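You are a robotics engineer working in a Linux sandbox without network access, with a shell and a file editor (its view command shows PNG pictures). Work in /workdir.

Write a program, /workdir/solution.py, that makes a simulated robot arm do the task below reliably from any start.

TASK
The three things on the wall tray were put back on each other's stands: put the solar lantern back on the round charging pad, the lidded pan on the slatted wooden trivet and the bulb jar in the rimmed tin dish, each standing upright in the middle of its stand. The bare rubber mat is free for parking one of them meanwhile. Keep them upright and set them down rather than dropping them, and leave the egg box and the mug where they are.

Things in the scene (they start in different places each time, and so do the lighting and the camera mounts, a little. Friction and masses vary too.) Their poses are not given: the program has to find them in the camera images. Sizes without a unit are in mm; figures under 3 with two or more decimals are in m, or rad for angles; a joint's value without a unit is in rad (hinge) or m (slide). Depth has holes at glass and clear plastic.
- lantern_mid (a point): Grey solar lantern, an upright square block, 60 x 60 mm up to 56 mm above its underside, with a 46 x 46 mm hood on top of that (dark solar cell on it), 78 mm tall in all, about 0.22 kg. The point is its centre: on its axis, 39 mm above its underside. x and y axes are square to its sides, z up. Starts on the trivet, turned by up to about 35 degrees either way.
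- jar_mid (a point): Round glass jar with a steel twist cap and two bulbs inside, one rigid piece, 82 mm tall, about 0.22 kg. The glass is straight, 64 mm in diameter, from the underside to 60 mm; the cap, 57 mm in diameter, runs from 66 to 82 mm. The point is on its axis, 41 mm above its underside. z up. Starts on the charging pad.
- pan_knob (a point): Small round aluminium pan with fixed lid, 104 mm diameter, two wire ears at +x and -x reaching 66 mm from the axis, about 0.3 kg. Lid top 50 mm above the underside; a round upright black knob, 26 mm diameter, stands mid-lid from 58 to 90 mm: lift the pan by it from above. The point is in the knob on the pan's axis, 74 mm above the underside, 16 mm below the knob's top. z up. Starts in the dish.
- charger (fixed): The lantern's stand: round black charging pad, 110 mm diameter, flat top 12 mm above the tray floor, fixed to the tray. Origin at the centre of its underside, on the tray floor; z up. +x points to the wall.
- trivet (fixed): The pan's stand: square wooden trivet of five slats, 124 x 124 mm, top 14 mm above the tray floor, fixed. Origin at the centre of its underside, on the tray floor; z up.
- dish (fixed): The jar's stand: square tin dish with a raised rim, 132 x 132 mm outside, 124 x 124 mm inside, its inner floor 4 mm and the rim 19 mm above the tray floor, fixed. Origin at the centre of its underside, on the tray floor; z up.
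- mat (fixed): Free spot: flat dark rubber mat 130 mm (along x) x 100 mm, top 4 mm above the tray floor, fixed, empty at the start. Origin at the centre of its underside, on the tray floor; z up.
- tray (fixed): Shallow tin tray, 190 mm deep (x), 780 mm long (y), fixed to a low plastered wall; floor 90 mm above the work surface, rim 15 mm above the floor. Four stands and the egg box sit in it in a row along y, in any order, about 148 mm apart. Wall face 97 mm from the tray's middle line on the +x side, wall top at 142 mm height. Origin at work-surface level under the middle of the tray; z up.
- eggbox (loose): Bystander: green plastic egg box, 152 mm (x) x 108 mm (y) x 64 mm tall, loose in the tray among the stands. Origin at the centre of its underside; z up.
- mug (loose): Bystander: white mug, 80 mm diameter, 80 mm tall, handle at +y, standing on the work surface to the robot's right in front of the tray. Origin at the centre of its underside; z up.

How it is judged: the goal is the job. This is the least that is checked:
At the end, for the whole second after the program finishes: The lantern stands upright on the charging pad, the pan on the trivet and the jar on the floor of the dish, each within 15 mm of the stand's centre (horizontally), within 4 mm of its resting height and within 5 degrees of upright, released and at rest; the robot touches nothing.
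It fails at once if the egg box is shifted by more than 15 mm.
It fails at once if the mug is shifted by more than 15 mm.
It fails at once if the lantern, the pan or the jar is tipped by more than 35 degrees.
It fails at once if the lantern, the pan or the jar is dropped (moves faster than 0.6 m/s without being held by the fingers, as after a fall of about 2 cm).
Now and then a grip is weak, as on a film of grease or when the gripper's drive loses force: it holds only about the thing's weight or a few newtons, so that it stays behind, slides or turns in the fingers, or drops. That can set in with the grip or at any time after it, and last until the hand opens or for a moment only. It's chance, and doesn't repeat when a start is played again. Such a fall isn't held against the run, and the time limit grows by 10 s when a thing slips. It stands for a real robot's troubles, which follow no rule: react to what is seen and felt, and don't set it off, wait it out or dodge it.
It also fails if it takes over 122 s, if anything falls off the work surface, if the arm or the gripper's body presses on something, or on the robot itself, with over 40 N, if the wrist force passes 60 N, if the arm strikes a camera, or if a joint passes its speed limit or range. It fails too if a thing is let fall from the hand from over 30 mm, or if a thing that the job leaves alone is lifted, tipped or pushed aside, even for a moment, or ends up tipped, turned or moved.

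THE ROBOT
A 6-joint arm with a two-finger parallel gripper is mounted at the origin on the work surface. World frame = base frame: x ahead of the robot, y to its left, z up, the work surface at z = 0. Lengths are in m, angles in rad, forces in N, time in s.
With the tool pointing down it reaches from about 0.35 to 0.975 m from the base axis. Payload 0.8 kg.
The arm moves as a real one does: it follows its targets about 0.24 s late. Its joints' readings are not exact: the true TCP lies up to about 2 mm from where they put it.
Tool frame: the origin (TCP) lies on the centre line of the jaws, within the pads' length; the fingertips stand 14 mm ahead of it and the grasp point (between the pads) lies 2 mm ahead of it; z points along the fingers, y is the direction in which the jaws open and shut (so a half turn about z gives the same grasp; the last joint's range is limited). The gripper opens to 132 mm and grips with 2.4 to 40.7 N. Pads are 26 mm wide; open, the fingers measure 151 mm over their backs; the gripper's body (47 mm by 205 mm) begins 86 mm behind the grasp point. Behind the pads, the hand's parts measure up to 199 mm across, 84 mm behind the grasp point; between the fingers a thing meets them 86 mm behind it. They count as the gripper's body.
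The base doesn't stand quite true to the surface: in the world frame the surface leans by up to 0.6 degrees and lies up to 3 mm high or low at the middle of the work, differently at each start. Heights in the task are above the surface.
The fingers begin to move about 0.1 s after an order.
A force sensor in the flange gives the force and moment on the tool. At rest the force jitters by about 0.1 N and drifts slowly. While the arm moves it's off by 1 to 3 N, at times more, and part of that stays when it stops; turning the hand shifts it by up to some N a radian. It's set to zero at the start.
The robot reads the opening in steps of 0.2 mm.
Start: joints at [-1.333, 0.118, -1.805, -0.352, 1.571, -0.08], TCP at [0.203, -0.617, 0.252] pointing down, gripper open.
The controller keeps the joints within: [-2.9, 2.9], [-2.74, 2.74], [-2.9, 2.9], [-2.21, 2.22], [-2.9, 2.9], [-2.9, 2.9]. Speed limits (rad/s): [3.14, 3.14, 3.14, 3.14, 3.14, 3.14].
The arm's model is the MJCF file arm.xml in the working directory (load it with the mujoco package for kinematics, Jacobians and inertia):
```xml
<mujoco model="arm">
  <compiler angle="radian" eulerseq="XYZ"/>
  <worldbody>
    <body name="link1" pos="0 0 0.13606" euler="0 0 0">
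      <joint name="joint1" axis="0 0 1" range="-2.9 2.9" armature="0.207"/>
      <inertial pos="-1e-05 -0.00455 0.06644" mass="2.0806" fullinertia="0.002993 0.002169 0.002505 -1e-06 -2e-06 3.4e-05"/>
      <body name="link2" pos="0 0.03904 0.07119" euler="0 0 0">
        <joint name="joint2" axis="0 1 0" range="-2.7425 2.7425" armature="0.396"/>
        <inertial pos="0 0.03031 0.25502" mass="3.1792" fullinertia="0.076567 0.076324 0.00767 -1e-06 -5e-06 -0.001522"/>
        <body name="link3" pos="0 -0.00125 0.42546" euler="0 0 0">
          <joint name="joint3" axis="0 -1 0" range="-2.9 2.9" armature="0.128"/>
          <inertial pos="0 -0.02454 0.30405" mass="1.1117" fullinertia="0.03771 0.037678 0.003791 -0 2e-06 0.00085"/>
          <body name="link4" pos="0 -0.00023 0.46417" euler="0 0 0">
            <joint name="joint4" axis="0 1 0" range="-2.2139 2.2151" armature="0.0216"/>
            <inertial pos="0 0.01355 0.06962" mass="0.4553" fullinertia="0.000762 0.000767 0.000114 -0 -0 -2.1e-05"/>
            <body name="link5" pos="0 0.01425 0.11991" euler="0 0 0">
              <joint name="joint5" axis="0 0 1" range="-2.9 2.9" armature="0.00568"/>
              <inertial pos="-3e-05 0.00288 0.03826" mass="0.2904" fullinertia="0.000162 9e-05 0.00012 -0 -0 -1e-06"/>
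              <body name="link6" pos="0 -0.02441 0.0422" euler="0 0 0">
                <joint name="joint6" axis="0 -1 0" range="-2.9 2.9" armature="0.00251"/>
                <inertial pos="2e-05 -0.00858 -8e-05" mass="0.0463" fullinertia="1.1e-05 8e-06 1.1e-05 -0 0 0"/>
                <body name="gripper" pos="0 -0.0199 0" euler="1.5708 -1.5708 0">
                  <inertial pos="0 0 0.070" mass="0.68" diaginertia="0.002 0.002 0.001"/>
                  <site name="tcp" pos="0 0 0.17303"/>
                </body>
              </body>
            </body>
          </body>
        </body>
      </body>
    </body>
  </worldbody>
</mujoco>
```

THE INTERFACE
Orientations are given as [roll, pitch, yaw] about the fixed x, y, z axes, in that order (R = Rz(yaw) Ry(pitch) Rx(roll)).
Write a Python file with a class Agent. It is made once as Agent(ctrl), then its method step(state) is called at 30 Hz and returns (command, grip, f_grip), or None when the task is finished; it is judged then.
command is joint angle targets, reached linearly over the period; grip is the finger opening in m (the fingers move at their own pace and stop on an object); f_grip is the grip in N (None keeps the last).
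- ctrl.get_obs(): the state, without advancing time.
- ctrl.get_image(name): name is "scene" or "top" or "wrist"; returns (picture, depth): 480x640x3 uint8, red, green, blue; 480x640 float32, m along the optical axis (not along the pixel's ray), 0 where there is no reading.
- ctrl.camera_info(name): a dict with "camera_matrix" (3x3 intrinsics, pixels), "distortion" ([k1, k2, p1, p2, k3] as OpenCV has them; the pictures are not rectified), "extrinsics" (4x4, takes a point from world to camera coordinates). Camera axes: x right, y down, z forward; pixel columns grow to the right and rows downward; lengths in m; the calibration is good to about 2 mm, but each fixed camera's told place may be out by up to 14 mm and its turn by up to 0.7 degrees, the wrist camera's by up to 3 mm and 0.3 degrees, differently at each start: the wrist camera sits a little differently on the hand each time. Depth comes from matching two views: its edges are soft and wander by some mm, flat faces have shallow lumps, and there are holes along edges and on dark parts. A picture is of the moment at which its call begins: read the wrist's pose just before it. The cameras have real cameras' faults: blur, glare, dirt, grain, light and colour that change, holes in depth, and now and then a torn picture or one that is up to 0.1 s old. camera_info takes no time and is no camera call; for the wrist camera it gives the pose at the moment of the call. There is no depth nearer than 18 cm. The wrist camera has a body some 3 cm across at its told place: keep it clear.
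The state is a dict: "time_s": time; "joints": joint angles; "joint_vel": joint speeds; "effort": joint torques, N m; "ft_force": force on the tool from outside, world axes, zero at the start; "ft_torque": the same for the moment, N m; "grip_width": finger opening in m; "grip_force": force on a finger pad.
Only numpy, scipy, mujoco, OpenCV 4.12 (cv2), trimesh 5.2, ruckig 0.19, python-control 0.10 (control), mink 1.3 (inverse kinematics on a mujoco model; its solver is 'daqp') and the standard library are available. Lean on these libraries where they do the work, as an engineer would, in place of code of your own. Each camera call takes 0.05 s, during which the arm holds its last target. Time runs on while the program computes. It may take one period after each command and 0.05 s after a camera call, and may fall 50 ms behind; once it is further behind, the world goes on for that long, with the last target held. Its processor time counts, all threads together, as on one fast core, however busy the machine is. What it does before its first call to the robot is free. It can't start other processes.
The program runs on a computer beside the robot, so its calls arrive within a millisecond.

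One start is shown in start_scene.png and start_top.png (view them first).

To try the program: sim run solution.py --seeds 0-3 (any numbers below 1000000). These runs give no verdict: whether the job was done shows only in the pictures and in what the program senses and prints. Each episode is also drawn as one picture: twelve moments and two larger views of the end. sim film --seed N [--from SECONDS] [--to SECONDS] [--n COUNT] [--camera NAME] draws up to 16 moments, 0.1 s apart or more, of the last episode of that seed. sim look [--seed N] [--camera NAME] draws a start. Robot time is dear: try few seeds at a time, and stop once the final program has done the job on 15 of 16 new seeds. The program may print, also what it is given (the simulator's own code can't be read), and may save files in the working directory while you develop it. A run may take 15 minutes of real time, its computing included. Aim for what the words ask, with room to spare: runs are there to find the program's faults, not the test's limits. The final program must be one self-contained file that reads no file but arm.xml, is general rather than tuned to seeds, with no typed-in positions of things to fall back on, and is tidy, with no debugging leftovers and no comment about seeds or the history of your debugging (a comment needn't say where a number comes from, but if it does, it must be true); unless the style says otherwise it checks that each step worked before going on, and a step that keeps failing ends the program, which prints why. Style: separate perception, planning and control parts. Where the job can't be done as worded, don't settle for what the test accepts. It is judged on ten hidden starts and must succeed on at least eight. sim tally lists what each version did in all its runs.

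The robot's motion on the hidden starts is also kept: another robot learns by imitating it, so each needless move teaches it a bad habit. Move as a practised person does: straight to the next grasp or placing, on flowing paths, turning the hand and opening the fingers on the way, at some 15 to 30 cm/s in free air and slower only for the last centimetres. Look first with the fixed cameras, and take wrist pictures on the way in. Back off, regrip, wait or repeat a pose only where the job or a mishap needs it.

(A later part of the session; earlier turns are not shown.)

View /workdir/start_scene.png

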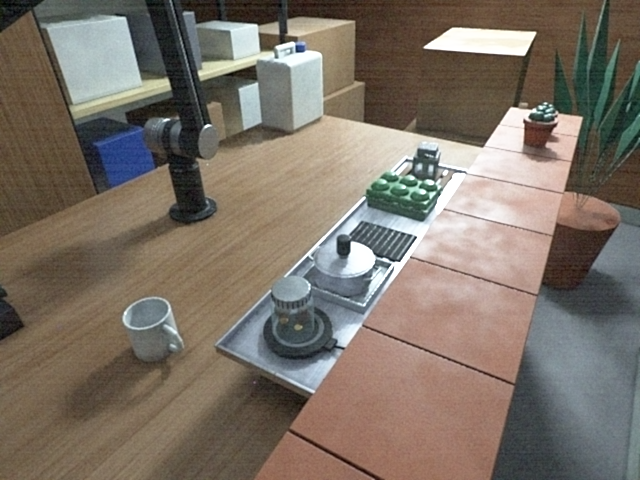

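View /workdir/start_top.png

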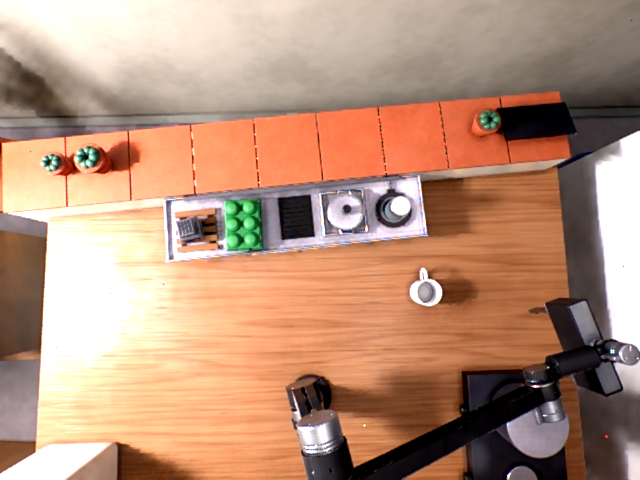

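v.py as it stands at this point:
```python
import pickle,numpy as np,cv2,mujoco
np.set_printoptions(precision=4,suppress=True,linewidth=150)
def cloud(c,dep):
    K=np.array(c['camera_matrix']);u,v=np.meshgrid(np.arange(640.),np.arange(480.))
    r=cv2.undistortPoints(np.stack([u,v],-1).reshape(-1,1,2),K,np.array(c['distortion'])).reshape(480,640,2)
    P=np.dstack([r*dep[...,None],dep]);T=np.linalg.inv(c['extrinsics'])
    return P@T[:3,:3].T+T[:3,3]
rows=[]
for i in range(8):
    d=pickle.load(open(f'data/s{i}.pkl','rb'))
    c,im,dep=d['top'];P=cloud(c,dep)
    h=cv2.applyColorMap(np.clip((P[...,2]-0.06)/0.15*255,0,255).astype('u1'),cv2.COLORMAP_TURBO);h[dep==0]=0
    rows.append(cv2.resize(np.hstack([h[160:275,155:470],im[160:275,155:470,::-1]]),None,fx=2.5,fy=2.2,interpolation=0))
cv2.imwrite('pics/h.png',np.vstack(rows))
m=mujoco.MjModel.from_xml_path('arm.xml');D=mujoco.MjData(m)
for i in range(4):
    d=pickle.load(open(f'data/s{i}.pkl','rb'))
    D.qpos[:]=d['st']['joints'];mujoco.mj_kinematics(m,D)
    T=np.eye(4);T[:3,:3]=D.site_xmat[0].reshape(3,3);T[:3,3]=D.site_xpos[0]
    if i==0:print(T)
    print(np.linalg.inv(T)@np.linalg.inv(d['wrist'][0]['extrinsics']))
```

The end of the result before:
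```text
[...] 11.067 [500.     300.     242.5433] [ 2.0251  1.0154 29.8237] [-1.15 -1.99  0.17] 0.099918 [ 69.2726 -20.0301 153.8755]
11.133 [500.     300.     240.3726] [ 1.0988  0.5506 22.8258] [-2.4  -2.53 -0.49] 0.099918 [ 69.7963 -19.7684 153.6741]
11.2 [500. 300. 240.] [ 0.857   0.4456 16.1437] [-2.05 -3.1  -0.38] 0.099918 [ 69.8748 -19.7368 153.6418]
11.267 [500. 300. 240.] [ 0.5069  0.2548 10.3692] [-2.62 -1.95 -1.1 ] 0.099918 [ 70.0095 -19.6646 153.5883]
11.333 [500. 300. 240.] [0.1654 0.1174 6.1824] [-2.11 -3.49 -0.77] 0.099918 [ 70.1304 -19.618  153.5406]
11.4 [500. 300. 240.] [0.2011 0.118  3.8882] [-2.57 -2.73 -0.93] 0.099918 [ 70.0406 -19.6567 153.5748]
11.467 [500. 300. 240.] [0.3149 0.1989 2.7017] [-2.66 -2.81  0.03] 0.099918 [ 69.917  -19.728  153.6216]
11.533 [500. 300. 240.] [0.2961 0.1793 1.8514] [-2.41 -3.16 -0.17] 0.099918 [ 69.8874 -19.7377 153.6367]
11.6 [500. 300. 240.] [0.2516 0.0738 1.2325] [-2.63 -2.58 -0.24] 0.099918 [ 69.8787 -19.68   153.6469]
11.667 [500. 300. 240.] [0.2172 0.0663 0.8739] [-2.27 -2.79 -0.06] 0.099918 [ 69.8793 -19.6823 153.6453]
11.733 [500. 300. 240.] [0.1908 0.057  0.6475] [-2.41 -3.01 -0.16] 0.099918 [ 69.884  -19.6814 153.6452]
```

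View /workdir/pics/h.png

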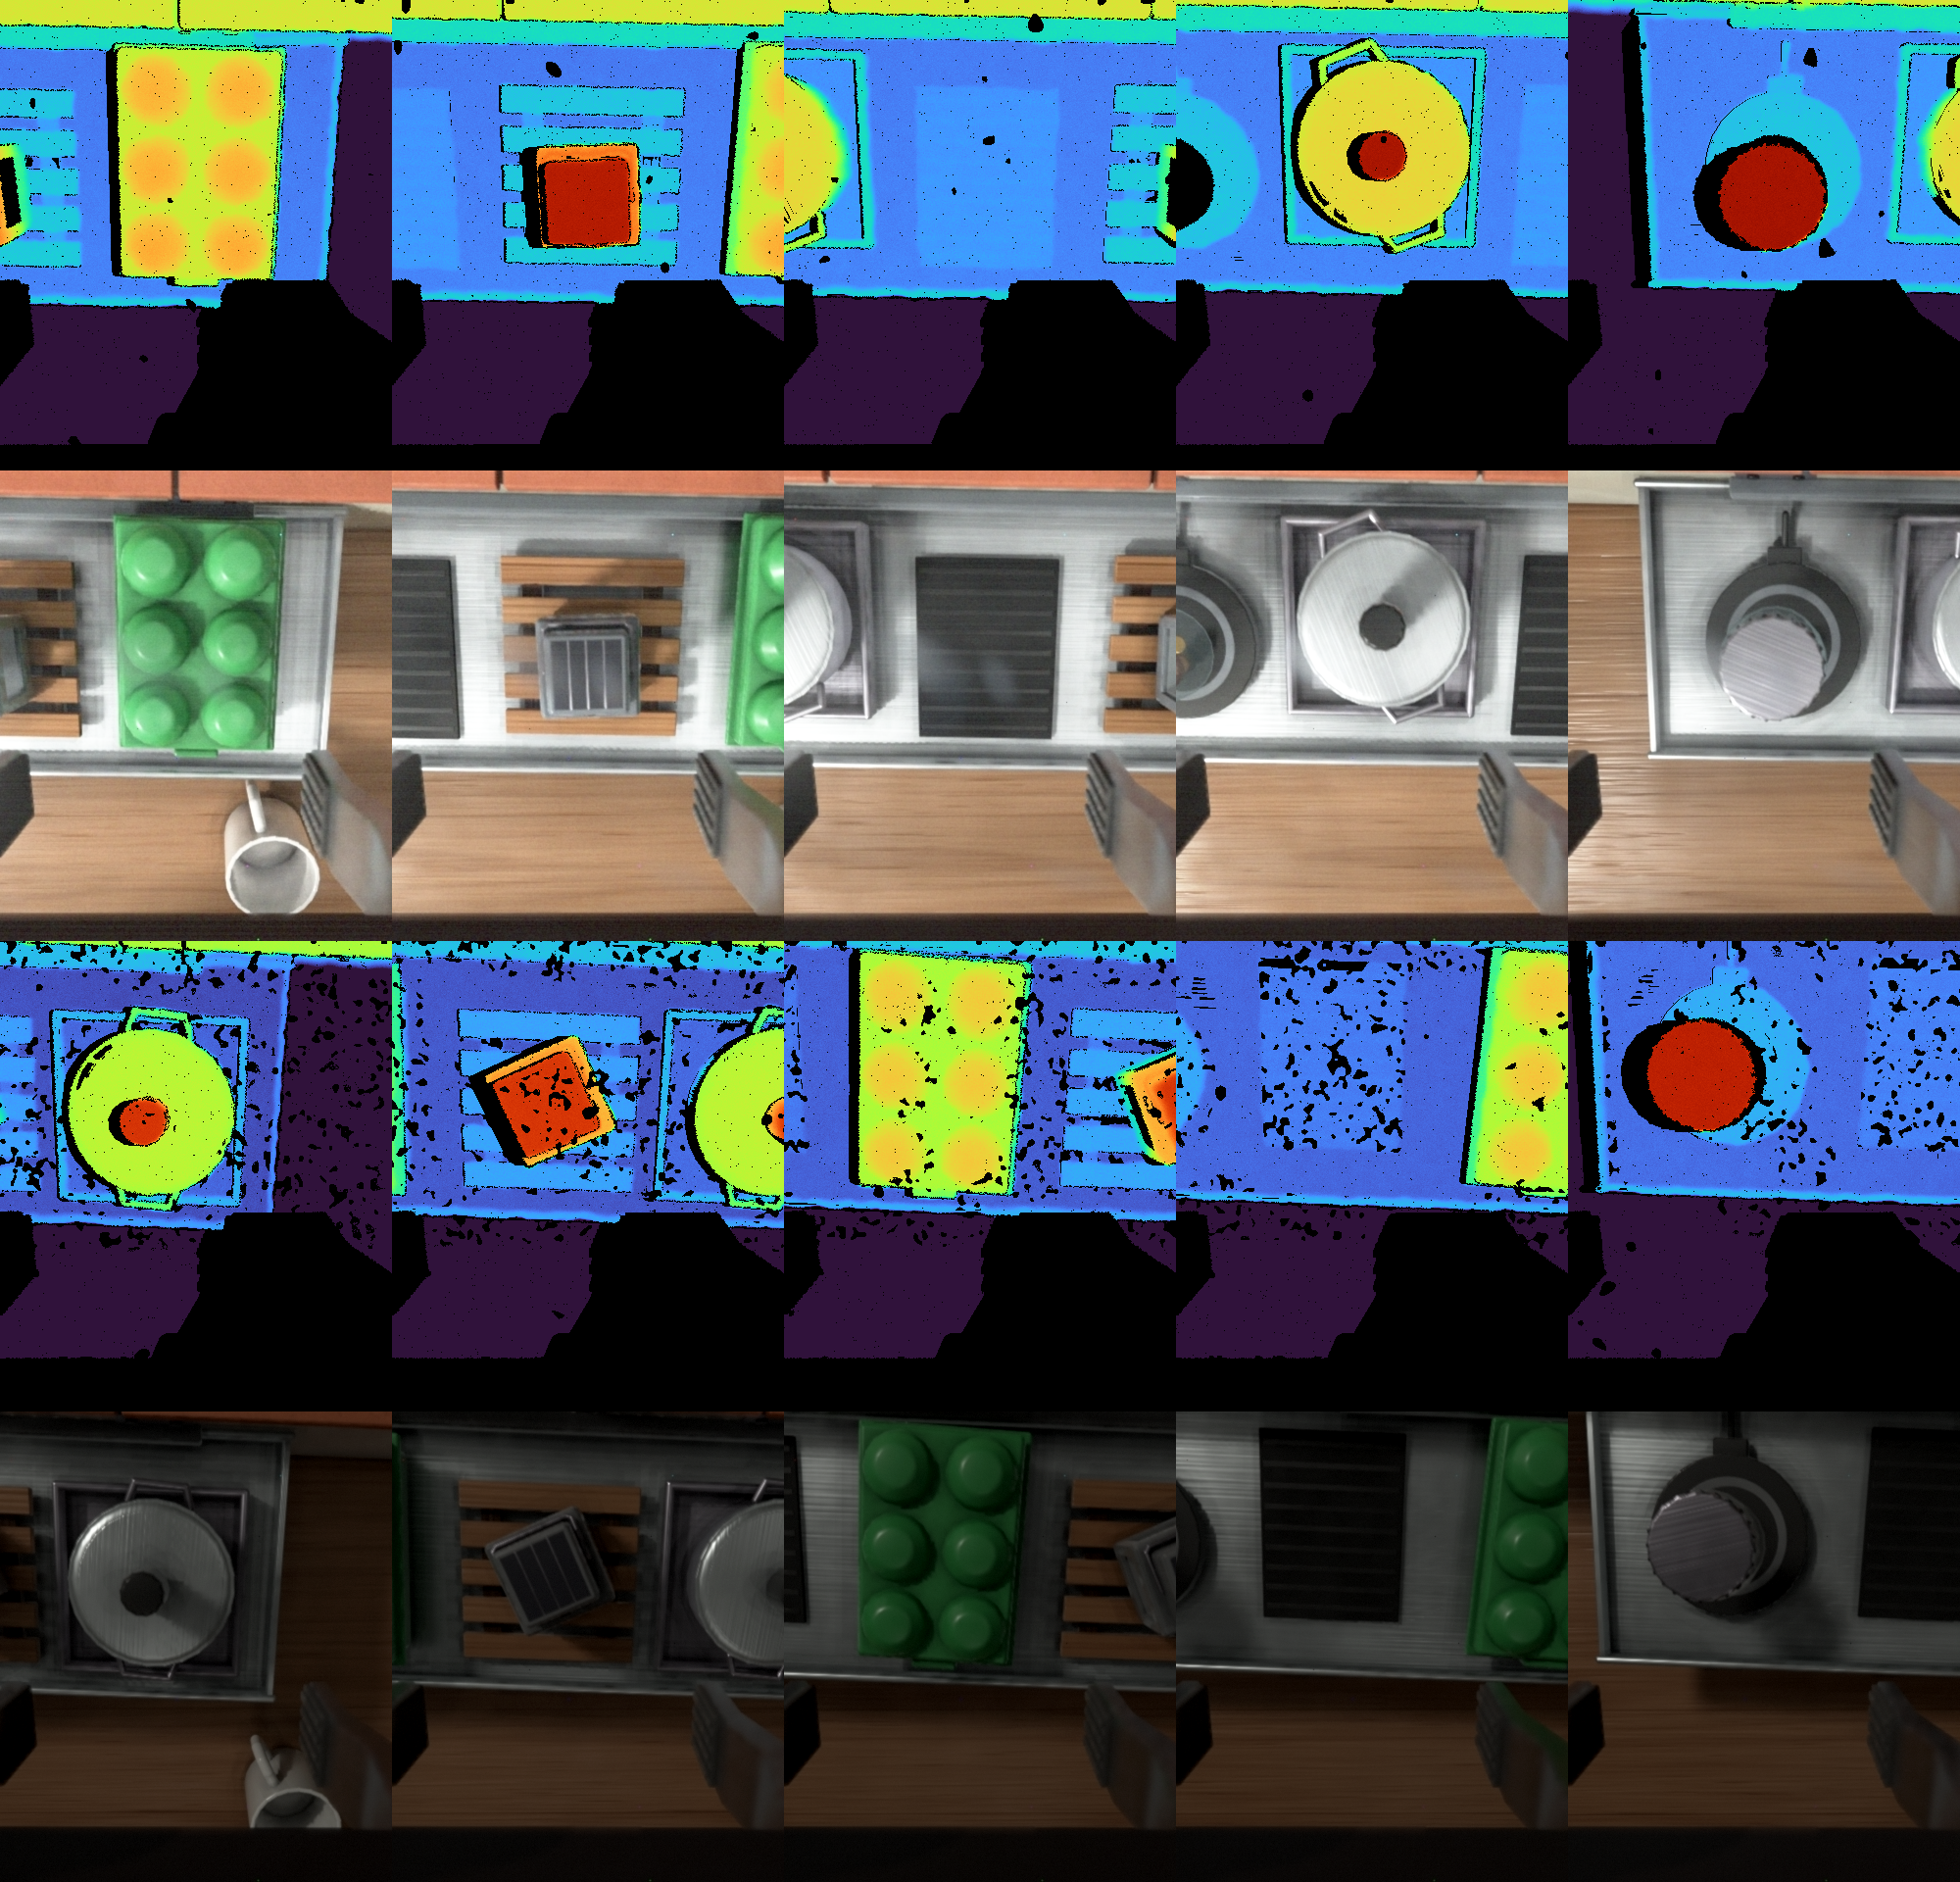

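```bash
cd /workdir; cat > v3.py <<'E'
import pickle,numpy as np,glob
from scipy.optimize import least_squares
from scipy.signal import lfilter
print(np.__version__)
for f in sorted(glob.glob('data/h_*')):
    log,pics=pickle.load(open(f,'rb'))
    t=np.array([l[0]['time_s'] for l in log]);Q=np.array([l[0]['joints'] for l in log]);C=np.array([l[2] for l in log])
    tt=np.arange(0,t[-1],.002)
    for j in range(6):
        def r(p):
            u=np.interp(tt-p[0],t+1/30,C[:,j])-C[0,j]
            for tau in p[1:]:
                a=np.exp(-.002/tau);u=lfilter([1-a],[1,-a],u)
            return np.interp(t,tt,u)+C[0,j]-Q[:,j]
        s=least_squares(r,[.08,.1,.03],bounds=(1e-3,.4));print(j,s.x.round(3),s.fun.std().round(4),abs(s.fun).max().round(4))
E
python v3.py
```

View /workdir/pics/film_10_6.png

```text
2.3.5
0 [0.164 0.065 0.001] 0.0022 0.0073
1 [0.071 0.084 0.084] 0.0025 0.0102
2 [0.142 0.116 0.001] 0.0045 0.0198
3 [0.024 0.108 0.108] 0.0051 0.039
4 [0.08 0.1  0.03] 0.0047 0.0211
5 [0.041 0.143 0.05 ] 0.0006 0.0021
0 [0.167 0.061 0.001] 0.0025 0.0077
1 [0.071 0.084 0.084] 0.0025 0.0102
2 [0.143 0.115 0.001] 0.0045 0.0197
3 [0.025 0.108 0.108] 0.0051 0.039
4 [0.08 0.1  0.03] 0.0047 0.0182
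5 [0.034 0.128 0.071] 0.0006 0.0019
```

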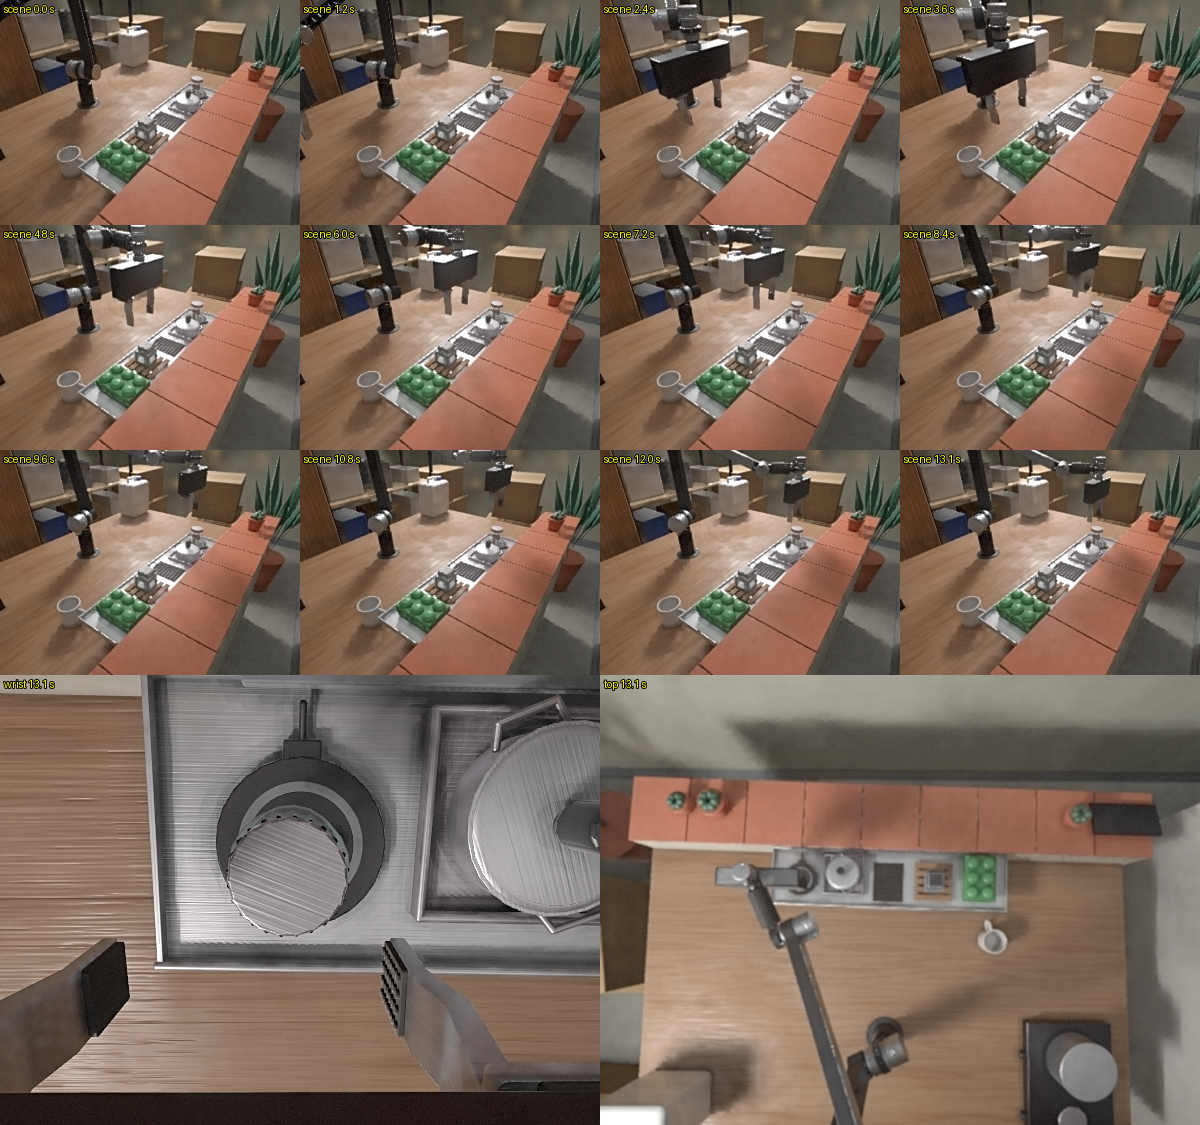

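```bash
cd /workdir; mkdir -p src; cat > src/1.py <<'E'
"""Put the lantern, the pan and the jar back on their own stands.

Perception  finds the row in the top camera's depth and refines it with the wrist camera's.
Planning    orders the moves and shapes each one as an arch of overlapping strokes.
Control     plays the strokes on the arm and works the gripper.
Task        joins the three: grasp, carry, set down, check, and recover from slips.

Lengths are in m. A pose is [x, y, z, yaw] of the TCP, with the fingers pointing down.
"""
from dataclasses import dataclass

import cv2
import mujoco
import numpy as np
from scipy.optimize import linear_sum_assignment
from scipy.signal import lfilter
from scipy.spatial.transform import Rotation

cv2.setNumThreads(1)


# ======================================================================================
# What is known beforehand: shapes and sizes
# ======================================================================================

@dataclass(frozen=True)
class Outline:
    """A horizontal section: a disc, a rectangle, or a rectangular rim of width `rim`."""
    length: float
    width: float = None
    rim: float = None

    def distance(self, x, y):
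        """Signed distance to the outline, negative inside."""
        if self.width is None:
            return np.hypot(x, y) - self.length / 2
        d = np.maximum(abs(x) - self.length / 2, abs(y) - self.width / 2)
        return d if self.rim is None else np.maximum(d, -d - self.rim)


@dataclass(frozen=True)
class ThingModel:
    layers: tuple       # (outline, height above the underside at which it is cut out)
    height: float
    radius: float       # of the circle round its footprint
    grip_width: float
    grip_height: float  # TCP above the underside
    start: str = None
    home: str = None
    square: bool = False


@dataclass(frozen=True)
class StandModel:
    outline: Outline
    height: float       # highest part above the tray floor
    seat: float         # where a thing rests, above the tray floor


THINGS = {
    "lantern": ThingModel(((Outline(0.060, 0.060), 0.040), (Outline(0.046, 0.046), 0.067)),
                          0.078, 0.043, 0.060, 0.043, "trivet", "charger", square=True),
    "pan": ThingModel(((Outline(0.104), 0.034), (Outline(0.026), 0.070)),
                      0.090, 0.066, 0.026, 0.075, "dish", "trivet"),
    "jar": ThingModel(((Outline(0.058), 0.040), (Outline(0.057), 0.071)),
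                      0.082, 0.032, 0.064, 0.045, "charger", "dish"),
}
EGGBOX = ThingModel(((Outline(0.152, 0.108), 0.030),), 0.064, 0.060, None, None)
STANDS = {
    "charger": StandModel(Outline(0.110), 0.012, 0.012),
    "trivet": StandModel(Outline(0.124, 0.124), 0.014, 0.014),
    "dish": StandModel(Outline(0.134, 0.134, rim=0.006), 0.019, 0.004),
    "mat": StandModel(Outline(0.130, 0.100), 0.004, 0.004),
}
TRAY_SIZE = np.array([0.190, 0.780])
TRAY_FLOOR = 0.090
SLOT_PITCH = 0.148


class TaskFailure(Exception):
    """A step keeps failing; the message says which."""


def turn(yaw):
    """Rotation of the plane."""
    c, s = np.cos(yaw), np.sin(yaw)
    return np.array([[c, -s], [s, c]])


def wrap(angle, period):
    return (angle + period / 2) % period - period / 2


def apart(a, b):
    """Horizontal distance."""
    return float(np.hypot(a[0] - b[0], a[1] - b[1]))


# ======================================================================================
# Perception
# ======================================================================================

@dataclass
class Scene:
    """Where everything is believed to be, in the world frame."""
    tray: np.ndarray    # [x, y, z of the floor, yaw]
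    eggbox: np.ndarray  # [x, y, z of the underside, yaw]
    things: dict        # name: [x, y, z of the underside, yaw]
    stands: dict        # name: [x, y, z of the tray floor there]

    def seat(self, stand):
        return self.stands[stand] + [0, 0, STANDS[stand].seat]

    def shift(self, offset):
        for place in (self.tray, self.eggbox, *self.things.values(), *self.stands.values()):
            place[:3] += offset


class Camera:
    """Turns pictures into world points."""

    def __init__(self, ctrl, name, stride):
        self.ctrl, self.name, self.stride = ctrl, name, stride
        info = ctrl.camera_info(name)
        pixels = np.dstack(np.meshgrid(np.arange(0.0, 640, stride), np.arange(0.0, 480, stride)))
        rays = cv2.undistortPoints(pixels.reshape(-1, 1, 2), np.array(info["camera_matrix"]),
                                   np.array(info["distortion"], float)).reshape(-1, 2)
        self.rays = np.column_stack([rays, np.ones(len(rays))])

    def capture(self):
        """The points that have depth, and their brightness."""
        to_world = np.linalg.inv(self.ctrl.camera_info(self.name)["extrinsics"])
        picture, depth = self.ctrl.get_image(self.name)
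        grey = cv2.cvtColor(picture, cv2.COLOR_RGB2GRAY)[::self.stride, ::self.stride].ravel()
        depth = depth[::self.stride, ::self.stride].ravel()
        seen = depth > 0
        points = (self.rays[seen] * depth[seen, None]) @ to_world[:3, :3].T + to_world[:3, 3]
        return points, grey[seen]


class HeightMap:
    """The highest point in each cell of a turned grid; NaN where nothing was seen."""

    def __init__(self, points, centre, yaw, half_size, cell):
        self.centre, self.yaw, self.cell = np.array(centre[:2]), yaw, cell
        half = np.round(np.broadcast_to(half_size, 2) / cell).astype(int)
        index = np.round((points[:, :2] - self.centre) @ turn(yaw) / cell).astype(int)
        inside = (abs(index[:, 0]) <= half[0]) & (abs(index[:, 1]) <= half[1])
        self.z = np.full(2 * half + 1, -np.inf)
        cells = np.ravel_multi_index((index[inside] + half).T, self.z.shape)
        np.maximum.at(self.z.ravel(), cells, points[inside, 2])
        self.z[np.isinf(self.z)] = np.nan
        self.x, self.y = np.mgrid[-half[0]:half[0] + 1, -half[1]:half[1] + 1] * cell

    def to_world(self, x, y):
        return self.centre + turn(self.yaw) @ [x, y]

    def near(self, place, reach):
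        """The cells within `reach` of a world place."""
        x, y = (place[:2] - self.centre) @ turn(self.yaw)
        return np.hypot(self.x - x, self.y - y) <= reach

    def match(self, outline, yaw, high, low):
        """How well an outline centred on each cell parts `high` cells from `low`; 1 is best."""
        margin = outline.rim or 0.010
        n = int((np.hypot(outline.length, outline.width or 0) / 2 + margin) / self.cell) + 2
        x, y = np.tensordot(turn(-yaw), np.mgrid[-n:n + 1, -n:n + 1] * self.cell, 1)
        distance = outline.distance(x, y)
        inside = np.clip(0.5 - distance / (2 * self.cell), 0, 1)
        around = np.clip(0.5 - (distance - margin) / (2 * self.cell), 0, 1) - inside

        def total(mask, kernel):
            return cv2.filter2D(mask.astype(np.float32), -1, kernel.astype(np.float32),
                                borderType=cv2.BORDER_CONSTANT)
        return (total(high, inside - around) - total(low, inside)) / inside.sum()

    def peak(self, score, allowed):
        """The best allowed score and its world place, to a fraction of a cell."""
        score = np.where(allowed, score, -np.inf)
        best = np.unravel_index(np.argmax(score), score.shape)
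        close = np.hypot(self.x - self.x[best], self.y - self.y[best]) < 3 * self.cell
        weight = np.clip(score - score[best] + 0.04, 0, None) * close
        return float(score[best]), self.to_world(np.average(self.x, weights=weight),
                                                 np.average(self.y, weights=weight))

    def fit_thing(self, model, base, allowed):
        """(score, [x, y, z, yaw]) of an upright thing with its underside at height `base`."""
        too_high = self.z > base + model.height + 0.012
        cuts = [(outline, (self.z > base + cut) & ~too_high, (self.z < base + cut) | too_high)
                for outline, cut in model.layers]

        def fit(yaw):
            return self.peak(np.mean([self.match(o, yaw, high, low) for o, high, low in cuts], 0),
                             allowed)
        yaw = 0.0
        if model.square:
            # The score repeats every quarter turn; the phase of that wave is the yaw.
            trials = np.arange(6) * np.pi / 12
            yaw = np.angle(sum(fit(trial)[0] * np.exp(4j * trial) for trial in trials)) / 4
        score, place = fit(yaw)
        return score, np.array([*place, base, self.yaw + yaw])

    def fit_stand(self, model, floor, allowed):
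        """(score, [x, y, z]) of a stand; whatever is on it counts as hiding it."""
        cut = floor + 0.55 * model.height
        high = (self.z > cut) & (self.z < floor + model.height + 0.005)
        score, place = self.peak(self.match(model.outline, 0.0, high, self.z < cut), allowed)
        return score, np.array([*place, floor])

    def floor_height(self, expected):
        """The lowest broad level near the expected height, or None."""
        z = self.z[abs(self.z - expected) < 0.025]
        if z.size < 500:
            return None
        lowest = np.percentile(z, 12)
        return float(np.median(z[abs(z - lowest) < 0.002]))


def level(points):
    """The points with z measured from the work surface, which takes out a camera's tilt."""
    sample = points[::23]
    sample = sample[np.hypot(sample[:, 0], sample[:, 1]) < 0.8]
    terms = np.column_stack([sample[:, :2], np.ones(len(sample))])
    plane = np.zeros(3)
    for tolerance in (0.040, 0.015, 0.008, 0.005):
        on = abs(sample[:, 2] - terms @ plane) < tolerance
        plane = np.linalg.lstsq(terms[on], sample[on, 2], rcond=None)[0]
    return np.column_stack([points[:, :2], points[:, 2] - points[:, :2] @ plane[:2] - plane[2]])


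def find_tray(points):
    """[x, y, z, yaw] of the tray-sized rectangle at the height of the tray's floor, or None."""
    chart = HeightMap(points[abs(points[:, 2] - TRAY_FLOOR - 0.006) < 0.018],
                      (0, 0), 0.0, 1.0, 0.004)
    mask = np.isfinite(chart.z).astype(np.uint8)
    # Thin streaks, such as the wall's soft edge, are dropped before the patches are joined.
    broad = cv2.morphologyEx(mask, cv2.MORPH_OPEN, np.ones((4, 4), np.uint8))
    count, labels = cv2.connectedComponents(cv2.dilate(broad, np.ones((35, 5), np.uint8).T))
    for label in range(1, count):
        cells = (labels == label) & (broad > 0)
        centre, size, degrees = cv2.minAreaRect(
            np.column_stack([chart.x[cells], chart.y[cells]]).astype(np.float32))
        if np.all(abs(np.sort(size) - TRAY_SIZE) < 0.04):
            return np.array([*centre, TRAY_FLOOR, wrap(np.radians(degrees), np.pi / 2)])
    return None


class Perception:
    MIN_THING_SCORE = 0.55
    MIN_STAND_SCORE = 0.08

    def __init__(self, ctrl):
        self.top = Camera(ctrl, "top", 1)
        self.wrist = Camera(ctrl, "wrist", 2)

    def survey(self):
        """The whole row from one top picture, or None if the picture makes no sense."""
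        points, grey = self.top.capture()
        points = level(points)
        tray = find_tray(points)
        if tray is None:
            return None
        raised = points[:, 2] > TRAY_FLOOR - 0.02
        points, grey = points[raised], grey[raised]
        grid = (tray, tray[3], TRAY_SIZE / 2 - 0.008, 0.004)
        chart = HeightMap(points, *grid)
        slots = [chart.near(chart.to_world(0, k * SLOT_PITCH), 0.045) for k in range(-2, 3)]

        models = [(m, TRAY_FLOOR + STANDS[m.start].seat) for m in THINGS.values()]
        fits = [[chart.fit_thing(model, base, slot) for slot in slots]
                for model, base in models + [(EGGBOX, TRAY_FLOOR)]]
        scores = np.array([[score for score, _ in row] for row in fits])
        rows, taken = linear_sum_assignment(scores, maximize=True)
        self.scores = scores  #DEV
        if scores[rows, taken].min() < 0.3:
            return None
        *places, eggbox = (fits[row][slot][1] for row, slot in zip(rows, taken))
        things = dict(zip(THINGS, places))
        # Until the wrist camera has seen a stand, it is taken to be right under its thing.
        stands = {THINGS[name].start: np.array([*place[:2], TRAY_FLOOR])
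                  for name, place in things.items()}

        # The mat is too thin for this camera's depth: it is the dark patch in the free slot.
        free, = set(range(len(slots))) - set(taken)
        shade = HeightMap(np.column_stack([points[:, :2], grey]), *grid).z
        shade[abs(chart.y - (free - 2) * SLOT_PITCH) > 0.55 * SLOT_PITCH] = np.nan
        split = np.mean(np.nanpercentile(shade, [20, 80]))
        darkness = chart.match(STANDS["mat"].outline, 0.0, shade < split, shade > split)
        stands["mat"] = np.array([*chart.peak(darkness, slots[free])[1], TRAY_FLOOR])
        return Scene(tray, eggbox, things, stands)

    def close_view(self, scene, place):
        """A wrist picture of the surroundings of a place."""
        return HeightMap(self.wrist.capture()[0], place, scene.tray[3], 0.11, 0.002)

    def see_thing(self, view, name, expected, reach):
        """[x, y, z, yaw] of a thing standing upright near the expected place, or None."""
        model = THINGS[name]
        tops = view.z[view.near(expected, reach)]
        tops = tops[abs(tops - expected[2] - model.height) < 0.018]
        if tops.size < 20:
            return None
        base = np.percentile(tops, 60) - model.height
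        score, place = view.fit_thing(model, base, view.near(expected, reach))
        self.score = score  #DEV
        return place if score > self.MIN_THING_SCORE else None

    def see_stand(self, view, name, expected, reach):
        """[x, y, z] of a stand near the expected place, or None."""
        floor = view.floor_height(expected[2])
        if floor is None:
            return None
        score, place = view.fit_stand(STANDS[name], floor, view.near(expected, reach))
        self.score = score  #DEV
        return place if score > self.MIN_STAND_SCORE else None
E
cat > t1.py <<'E'
import pickle,glob,time
exec(open('src/1.py').read())
np.set_printoptions(precision=2,suppress=True,linewidth=150)
class Fake:
    def camera_info(s,n): return s.d[n][0]
    def get_image(s,n): return s.d[n][1:]
F=Fake()
for i in range(8):
  for k in ('top','top2'):
    F.d=pickle.load(open(f'data/s{i}.pkl','rb'));F.d['top']=F.d[k];t0=time.process_time();P=Perception(F);t=time.process_time();s=P.survey()
    print(i,round(t-t0,2),round(time.process_time()-t,2),s and s.tray*[1e3,1e3,1e3,57.3],np.sort(P.scores)[:,-2:].ravel())
    if s:print('   ',{n:((p[:2]-s.tray[:2])@turn(s.tray[3])*1e3).round().tolist() for n,p in s.stands.items()},round(s.things['lantern'][3]*57.3))
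for f in sorted(glob.glob('data/h_*')):
    log,pics=pickle.load(open(f,'rb'));F.d['top']=pics[0][2:];s=P.survey()
    for pic in pics[1:]:
        F.d['wrist']=pic[2:]
        for n,p in s.things.items():
            if abs(np.linalg.inv(pic[2]['extrinsics'])[1,3]-p[1])>.2: continue
            P.score=0;t=time.process_time();v=P.close_view(s,p);a=P.see_thing(v,n,p,.05);sc=P.score
            if a is None: print(n,'none',sc);continue
            b=P.see_stand(v,THINGS[n].start,np.r_[a[:2],.09],.025)
            print(n,round(sc,2),(a-p)*[1e3,1e3,1e3,57.3],round(P.score,2),(b-a[:3])*1e3,round(time.process_time()-t,3))
E
OMP_NUM_THREADS=1 python t1.py
```

```text
0 0.05 0.23 [553.34 -15.53  90.    -5.75] [ 0.62  0.66 -0.11  0.71  0.54  0.76  0.2   0.82]
    {'trivet': [8.0, -6.0], 'dish': [4.0, -300.0], 'charger': [-4.0, 153.0], 'mat': [1.0, -150.0]} -13
0 0.04 0.22 [555.43 -11.63  90.    -6.2 ] [ 0.62  0.67 -0.12  0.68  0.55  0.74  0.19  0.8 ]
    {'trivet': [5.0, -9.0], 'dish': [4.0, -300.0], 'charger': [-8.0, 148.0], 'mat': [1.0, -154.0]} -18
1 0.03 0.23 [528.68  59.68  90.     5.53] [ 0.62  0.73 -0.11  0.57  0.64  0.75  0.18  0.82]
    {'trivet': [0.0, 0.0], 'dish': [-8.0, 286.0], 'charger': [-8.0, -304.0], 'mat': [-6.0, -152.0]} 18
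1 0.04 0.23 [528.57  59.92  90.     5.37] [ 0.63  0.73 -0.09  0.63  0.61  0.77  0.18  0.82]
    {'trivet': [-0.0, 1.0], 'dish': [-8.0, 284.0], 'charger': [-8.0, -305.0], 'mat': [-5.0, -153.0]} 19
2 0.04 0.21 [532.65  -9.78  90.    -4.48] [ 0.64  0.64 -0.11  0.58  0.51  0.75  0.14  0.83]
    {'trivet': [8.0, 145.0], 'dish': [-8.0, -4.0], 'charger': [-13.0, -152.0], 'mat': [7.0, 291.0]} 24
2 0.03 0.24 [533.72  -8.94  90.    -4.59] [ 0.63  0.68 -0.12  0.56  0.54  0.77  0.16  0.82]
    {'trivet': [6.0, 144.0], 'dish': [-6.0, -4.0], 'charger': [-16.0, -152.0], 'mat': [6.0, 291.0]} 24
3 0.03 0.25 [510.55 -27.56  90.     1.05] [ 0.62  0.65 -0.07  0.67  0.52  0.77  0.16  0.8 ]
    {'trivet': [-18.0, -300.0], 'dish': [-12.0, 292.0], 'charger': [-8.0, 2.0], 'mat': [-2.0, 148.0]} 8
3 0.03 0.22 [508.52 -24.95  90.     0.72] [ 0.63  0.66 -0.09  0.64  0.54  0.78  0.16  0.78]
    {'trivet': [-15.0, -304.0], 'dish': [-8.0, 288.0], 'charger': [-7.0, 0.0], 'mat': [0.0, 145.0]} 4
4 0.03 0.24 [558.94   6.29  90.    -5.33] [ 0.63  0.65 -0.13  0.6   0.56  0.75  0.2   0.75]
    {'trivet': [-1.0, 148.0], 'dish': [8.0, -0.0], 'charger': [-4.0, -151.0], 'mat': [-2.0, -300.0]} 0
4 0.04 0.28 [559.3    5.39  90.    -5.39] [ 0.63  0.69 -0.07  0.66  0.52  0.79  0.23  0.74]
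    {'trivet': [-4.0, 148.0], 'dish': [8.0, 3.0], 'charger': [-4.0, -148.0], 'mat': [-2.0, -300.0]} -3
5 0.04 0.28 [555.95  27.11  90.    -3.18] [ 0.62  0.65 -0.09  0.68  0.52  0.77  0.21  0.81]
    {'trivet': [-6.0, -164.0], 'dish': [-12.0, -305.0], 'charger': [-12.0, 296.0], 'mat': [6.0, 146.0]} 20
5 0.04 0.29 [556.64  27.51  90.    -2.94] [0.43 0.69 0.04 0.71 0.55 0.58 0.2  0.84]
    {'trivet': [-8.0, -164.0], 'dish': [-12.0, -308.0], 'charger': [-11.0, 295.0], 'mat': [6.0, 146.0]} 20
6 0.04 0.32 [535.85 -11.06  90.    -1.22] [ 0.61  0.7  -0.13  0.61  0.6   0.72  0.24  0.79]
    {'trivet': [-12.0, -152.0], 'dish': [7.0, 145.0], 'charger': [-22.0, 292.0], 'mat': [-12.0, -3.0]} -1
6 0.04 0.3 [535.85 -12.93  90.    -1.27] [ 0.62  0.73 -0.12  0.67  0.62  0.7   0.22  0.8 ]
    {'trivet': [-9.0, -152.0], 'dish': [7.0, 148.0], 'charger': [-20.0, 295.0], 'mat': [-13.0, -0.0]} 0
7 0.04 0.3 [542.52  33.32  90.    -2.56] [ 0.65  0.69 -0.07  0.62  0.62  0.75  0.17  0.83]
    {'trivet': [-4.0, -13.0], 'dish': [-4.0, 142.0], 'charger': [-11.0, -291.0], 'mat': [9.0, 294.0]} 1
7 0.04 0.3 [542.49  33.3   90.    -2.57] [ 0.64  0.68 -0.11  0.67  0.56  0.75  0.17  0.81]
    {'trivet': [-4.0, -16.0], 'dish': [-4.0, 144.0], 'charger': [-11.0, -292.0], 'mat': [9.0, 294.0]} -1
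lantern 0.67 [3.11 0.82 4.45 3.16] 0.32 [  4.15   1.9  -14.43] 0.06
lantern 0.82 [4.23 2.85 4.7  2.5 ] 0.35 [  4.     0.01 -14.45] 0.062
lantern 0.79 [5.28 3.14 4.93 2.32] 0.31 [  3.55  -0.54 -14.21] 0.061
pan 0.73 [4.18 0.74 4.59 0.  ] 0.22 [-1.42  2.64 -3.79] 0.021
pan 0.82 [4.95 1.9  4.86 0.  ] 0.4 [-0.87  2.02 -3.85] 0.021
jar 0.74 [7.59 2.34 5.28 0.  ] 0.45 [  6.4   -4.54 -12.55] 0.019
pan 0.75 [6.05 2.2  5.43 0.  ] 0.28 [-1.96  1.67 -3.97] 0.02
jar 0.9 [8.99 4.76 5.66 0.  ] 0.38 [  6.67  -6.92 -12.55] 0.02
pan none 0.24379315883288563
jar 0.89 [8.95 4.86 5.84 0.  ] 0.37 [  6.98  -7.13 -12.57] 0.019
lantern none 0.2521713191369692
pan 0.79 [ 8.92 -1.69 -4.04  0.  ] 0.33 [-2.1   5.32 -4.35] 0.019
lantern 0.8 [ 5.11  0.3  -2.56  2.23] 0.33 [ -6.22   8.17 -14.42] 0.06
pan 0.76 [ 8.88 -2.3  -3.57  0.  ] 0.23 [-2.67  5.96 -4.13] 0.019
lantern 0.77 [ 5.41  0.8  -1.86  2.72] 0.34 [ -6.21   6.63 -14.37] 0.06
jar none 0.031903829044338215
jar 0.9 [1.23 0.87 1.6  0.  ] 0.38 [  5.    -6.52 -12.71] 0.018
jar 0.9 [1.15 0.98 1.62 0.  ] 0.38 [  4.96  -6.38 -12.69] 0.019
```

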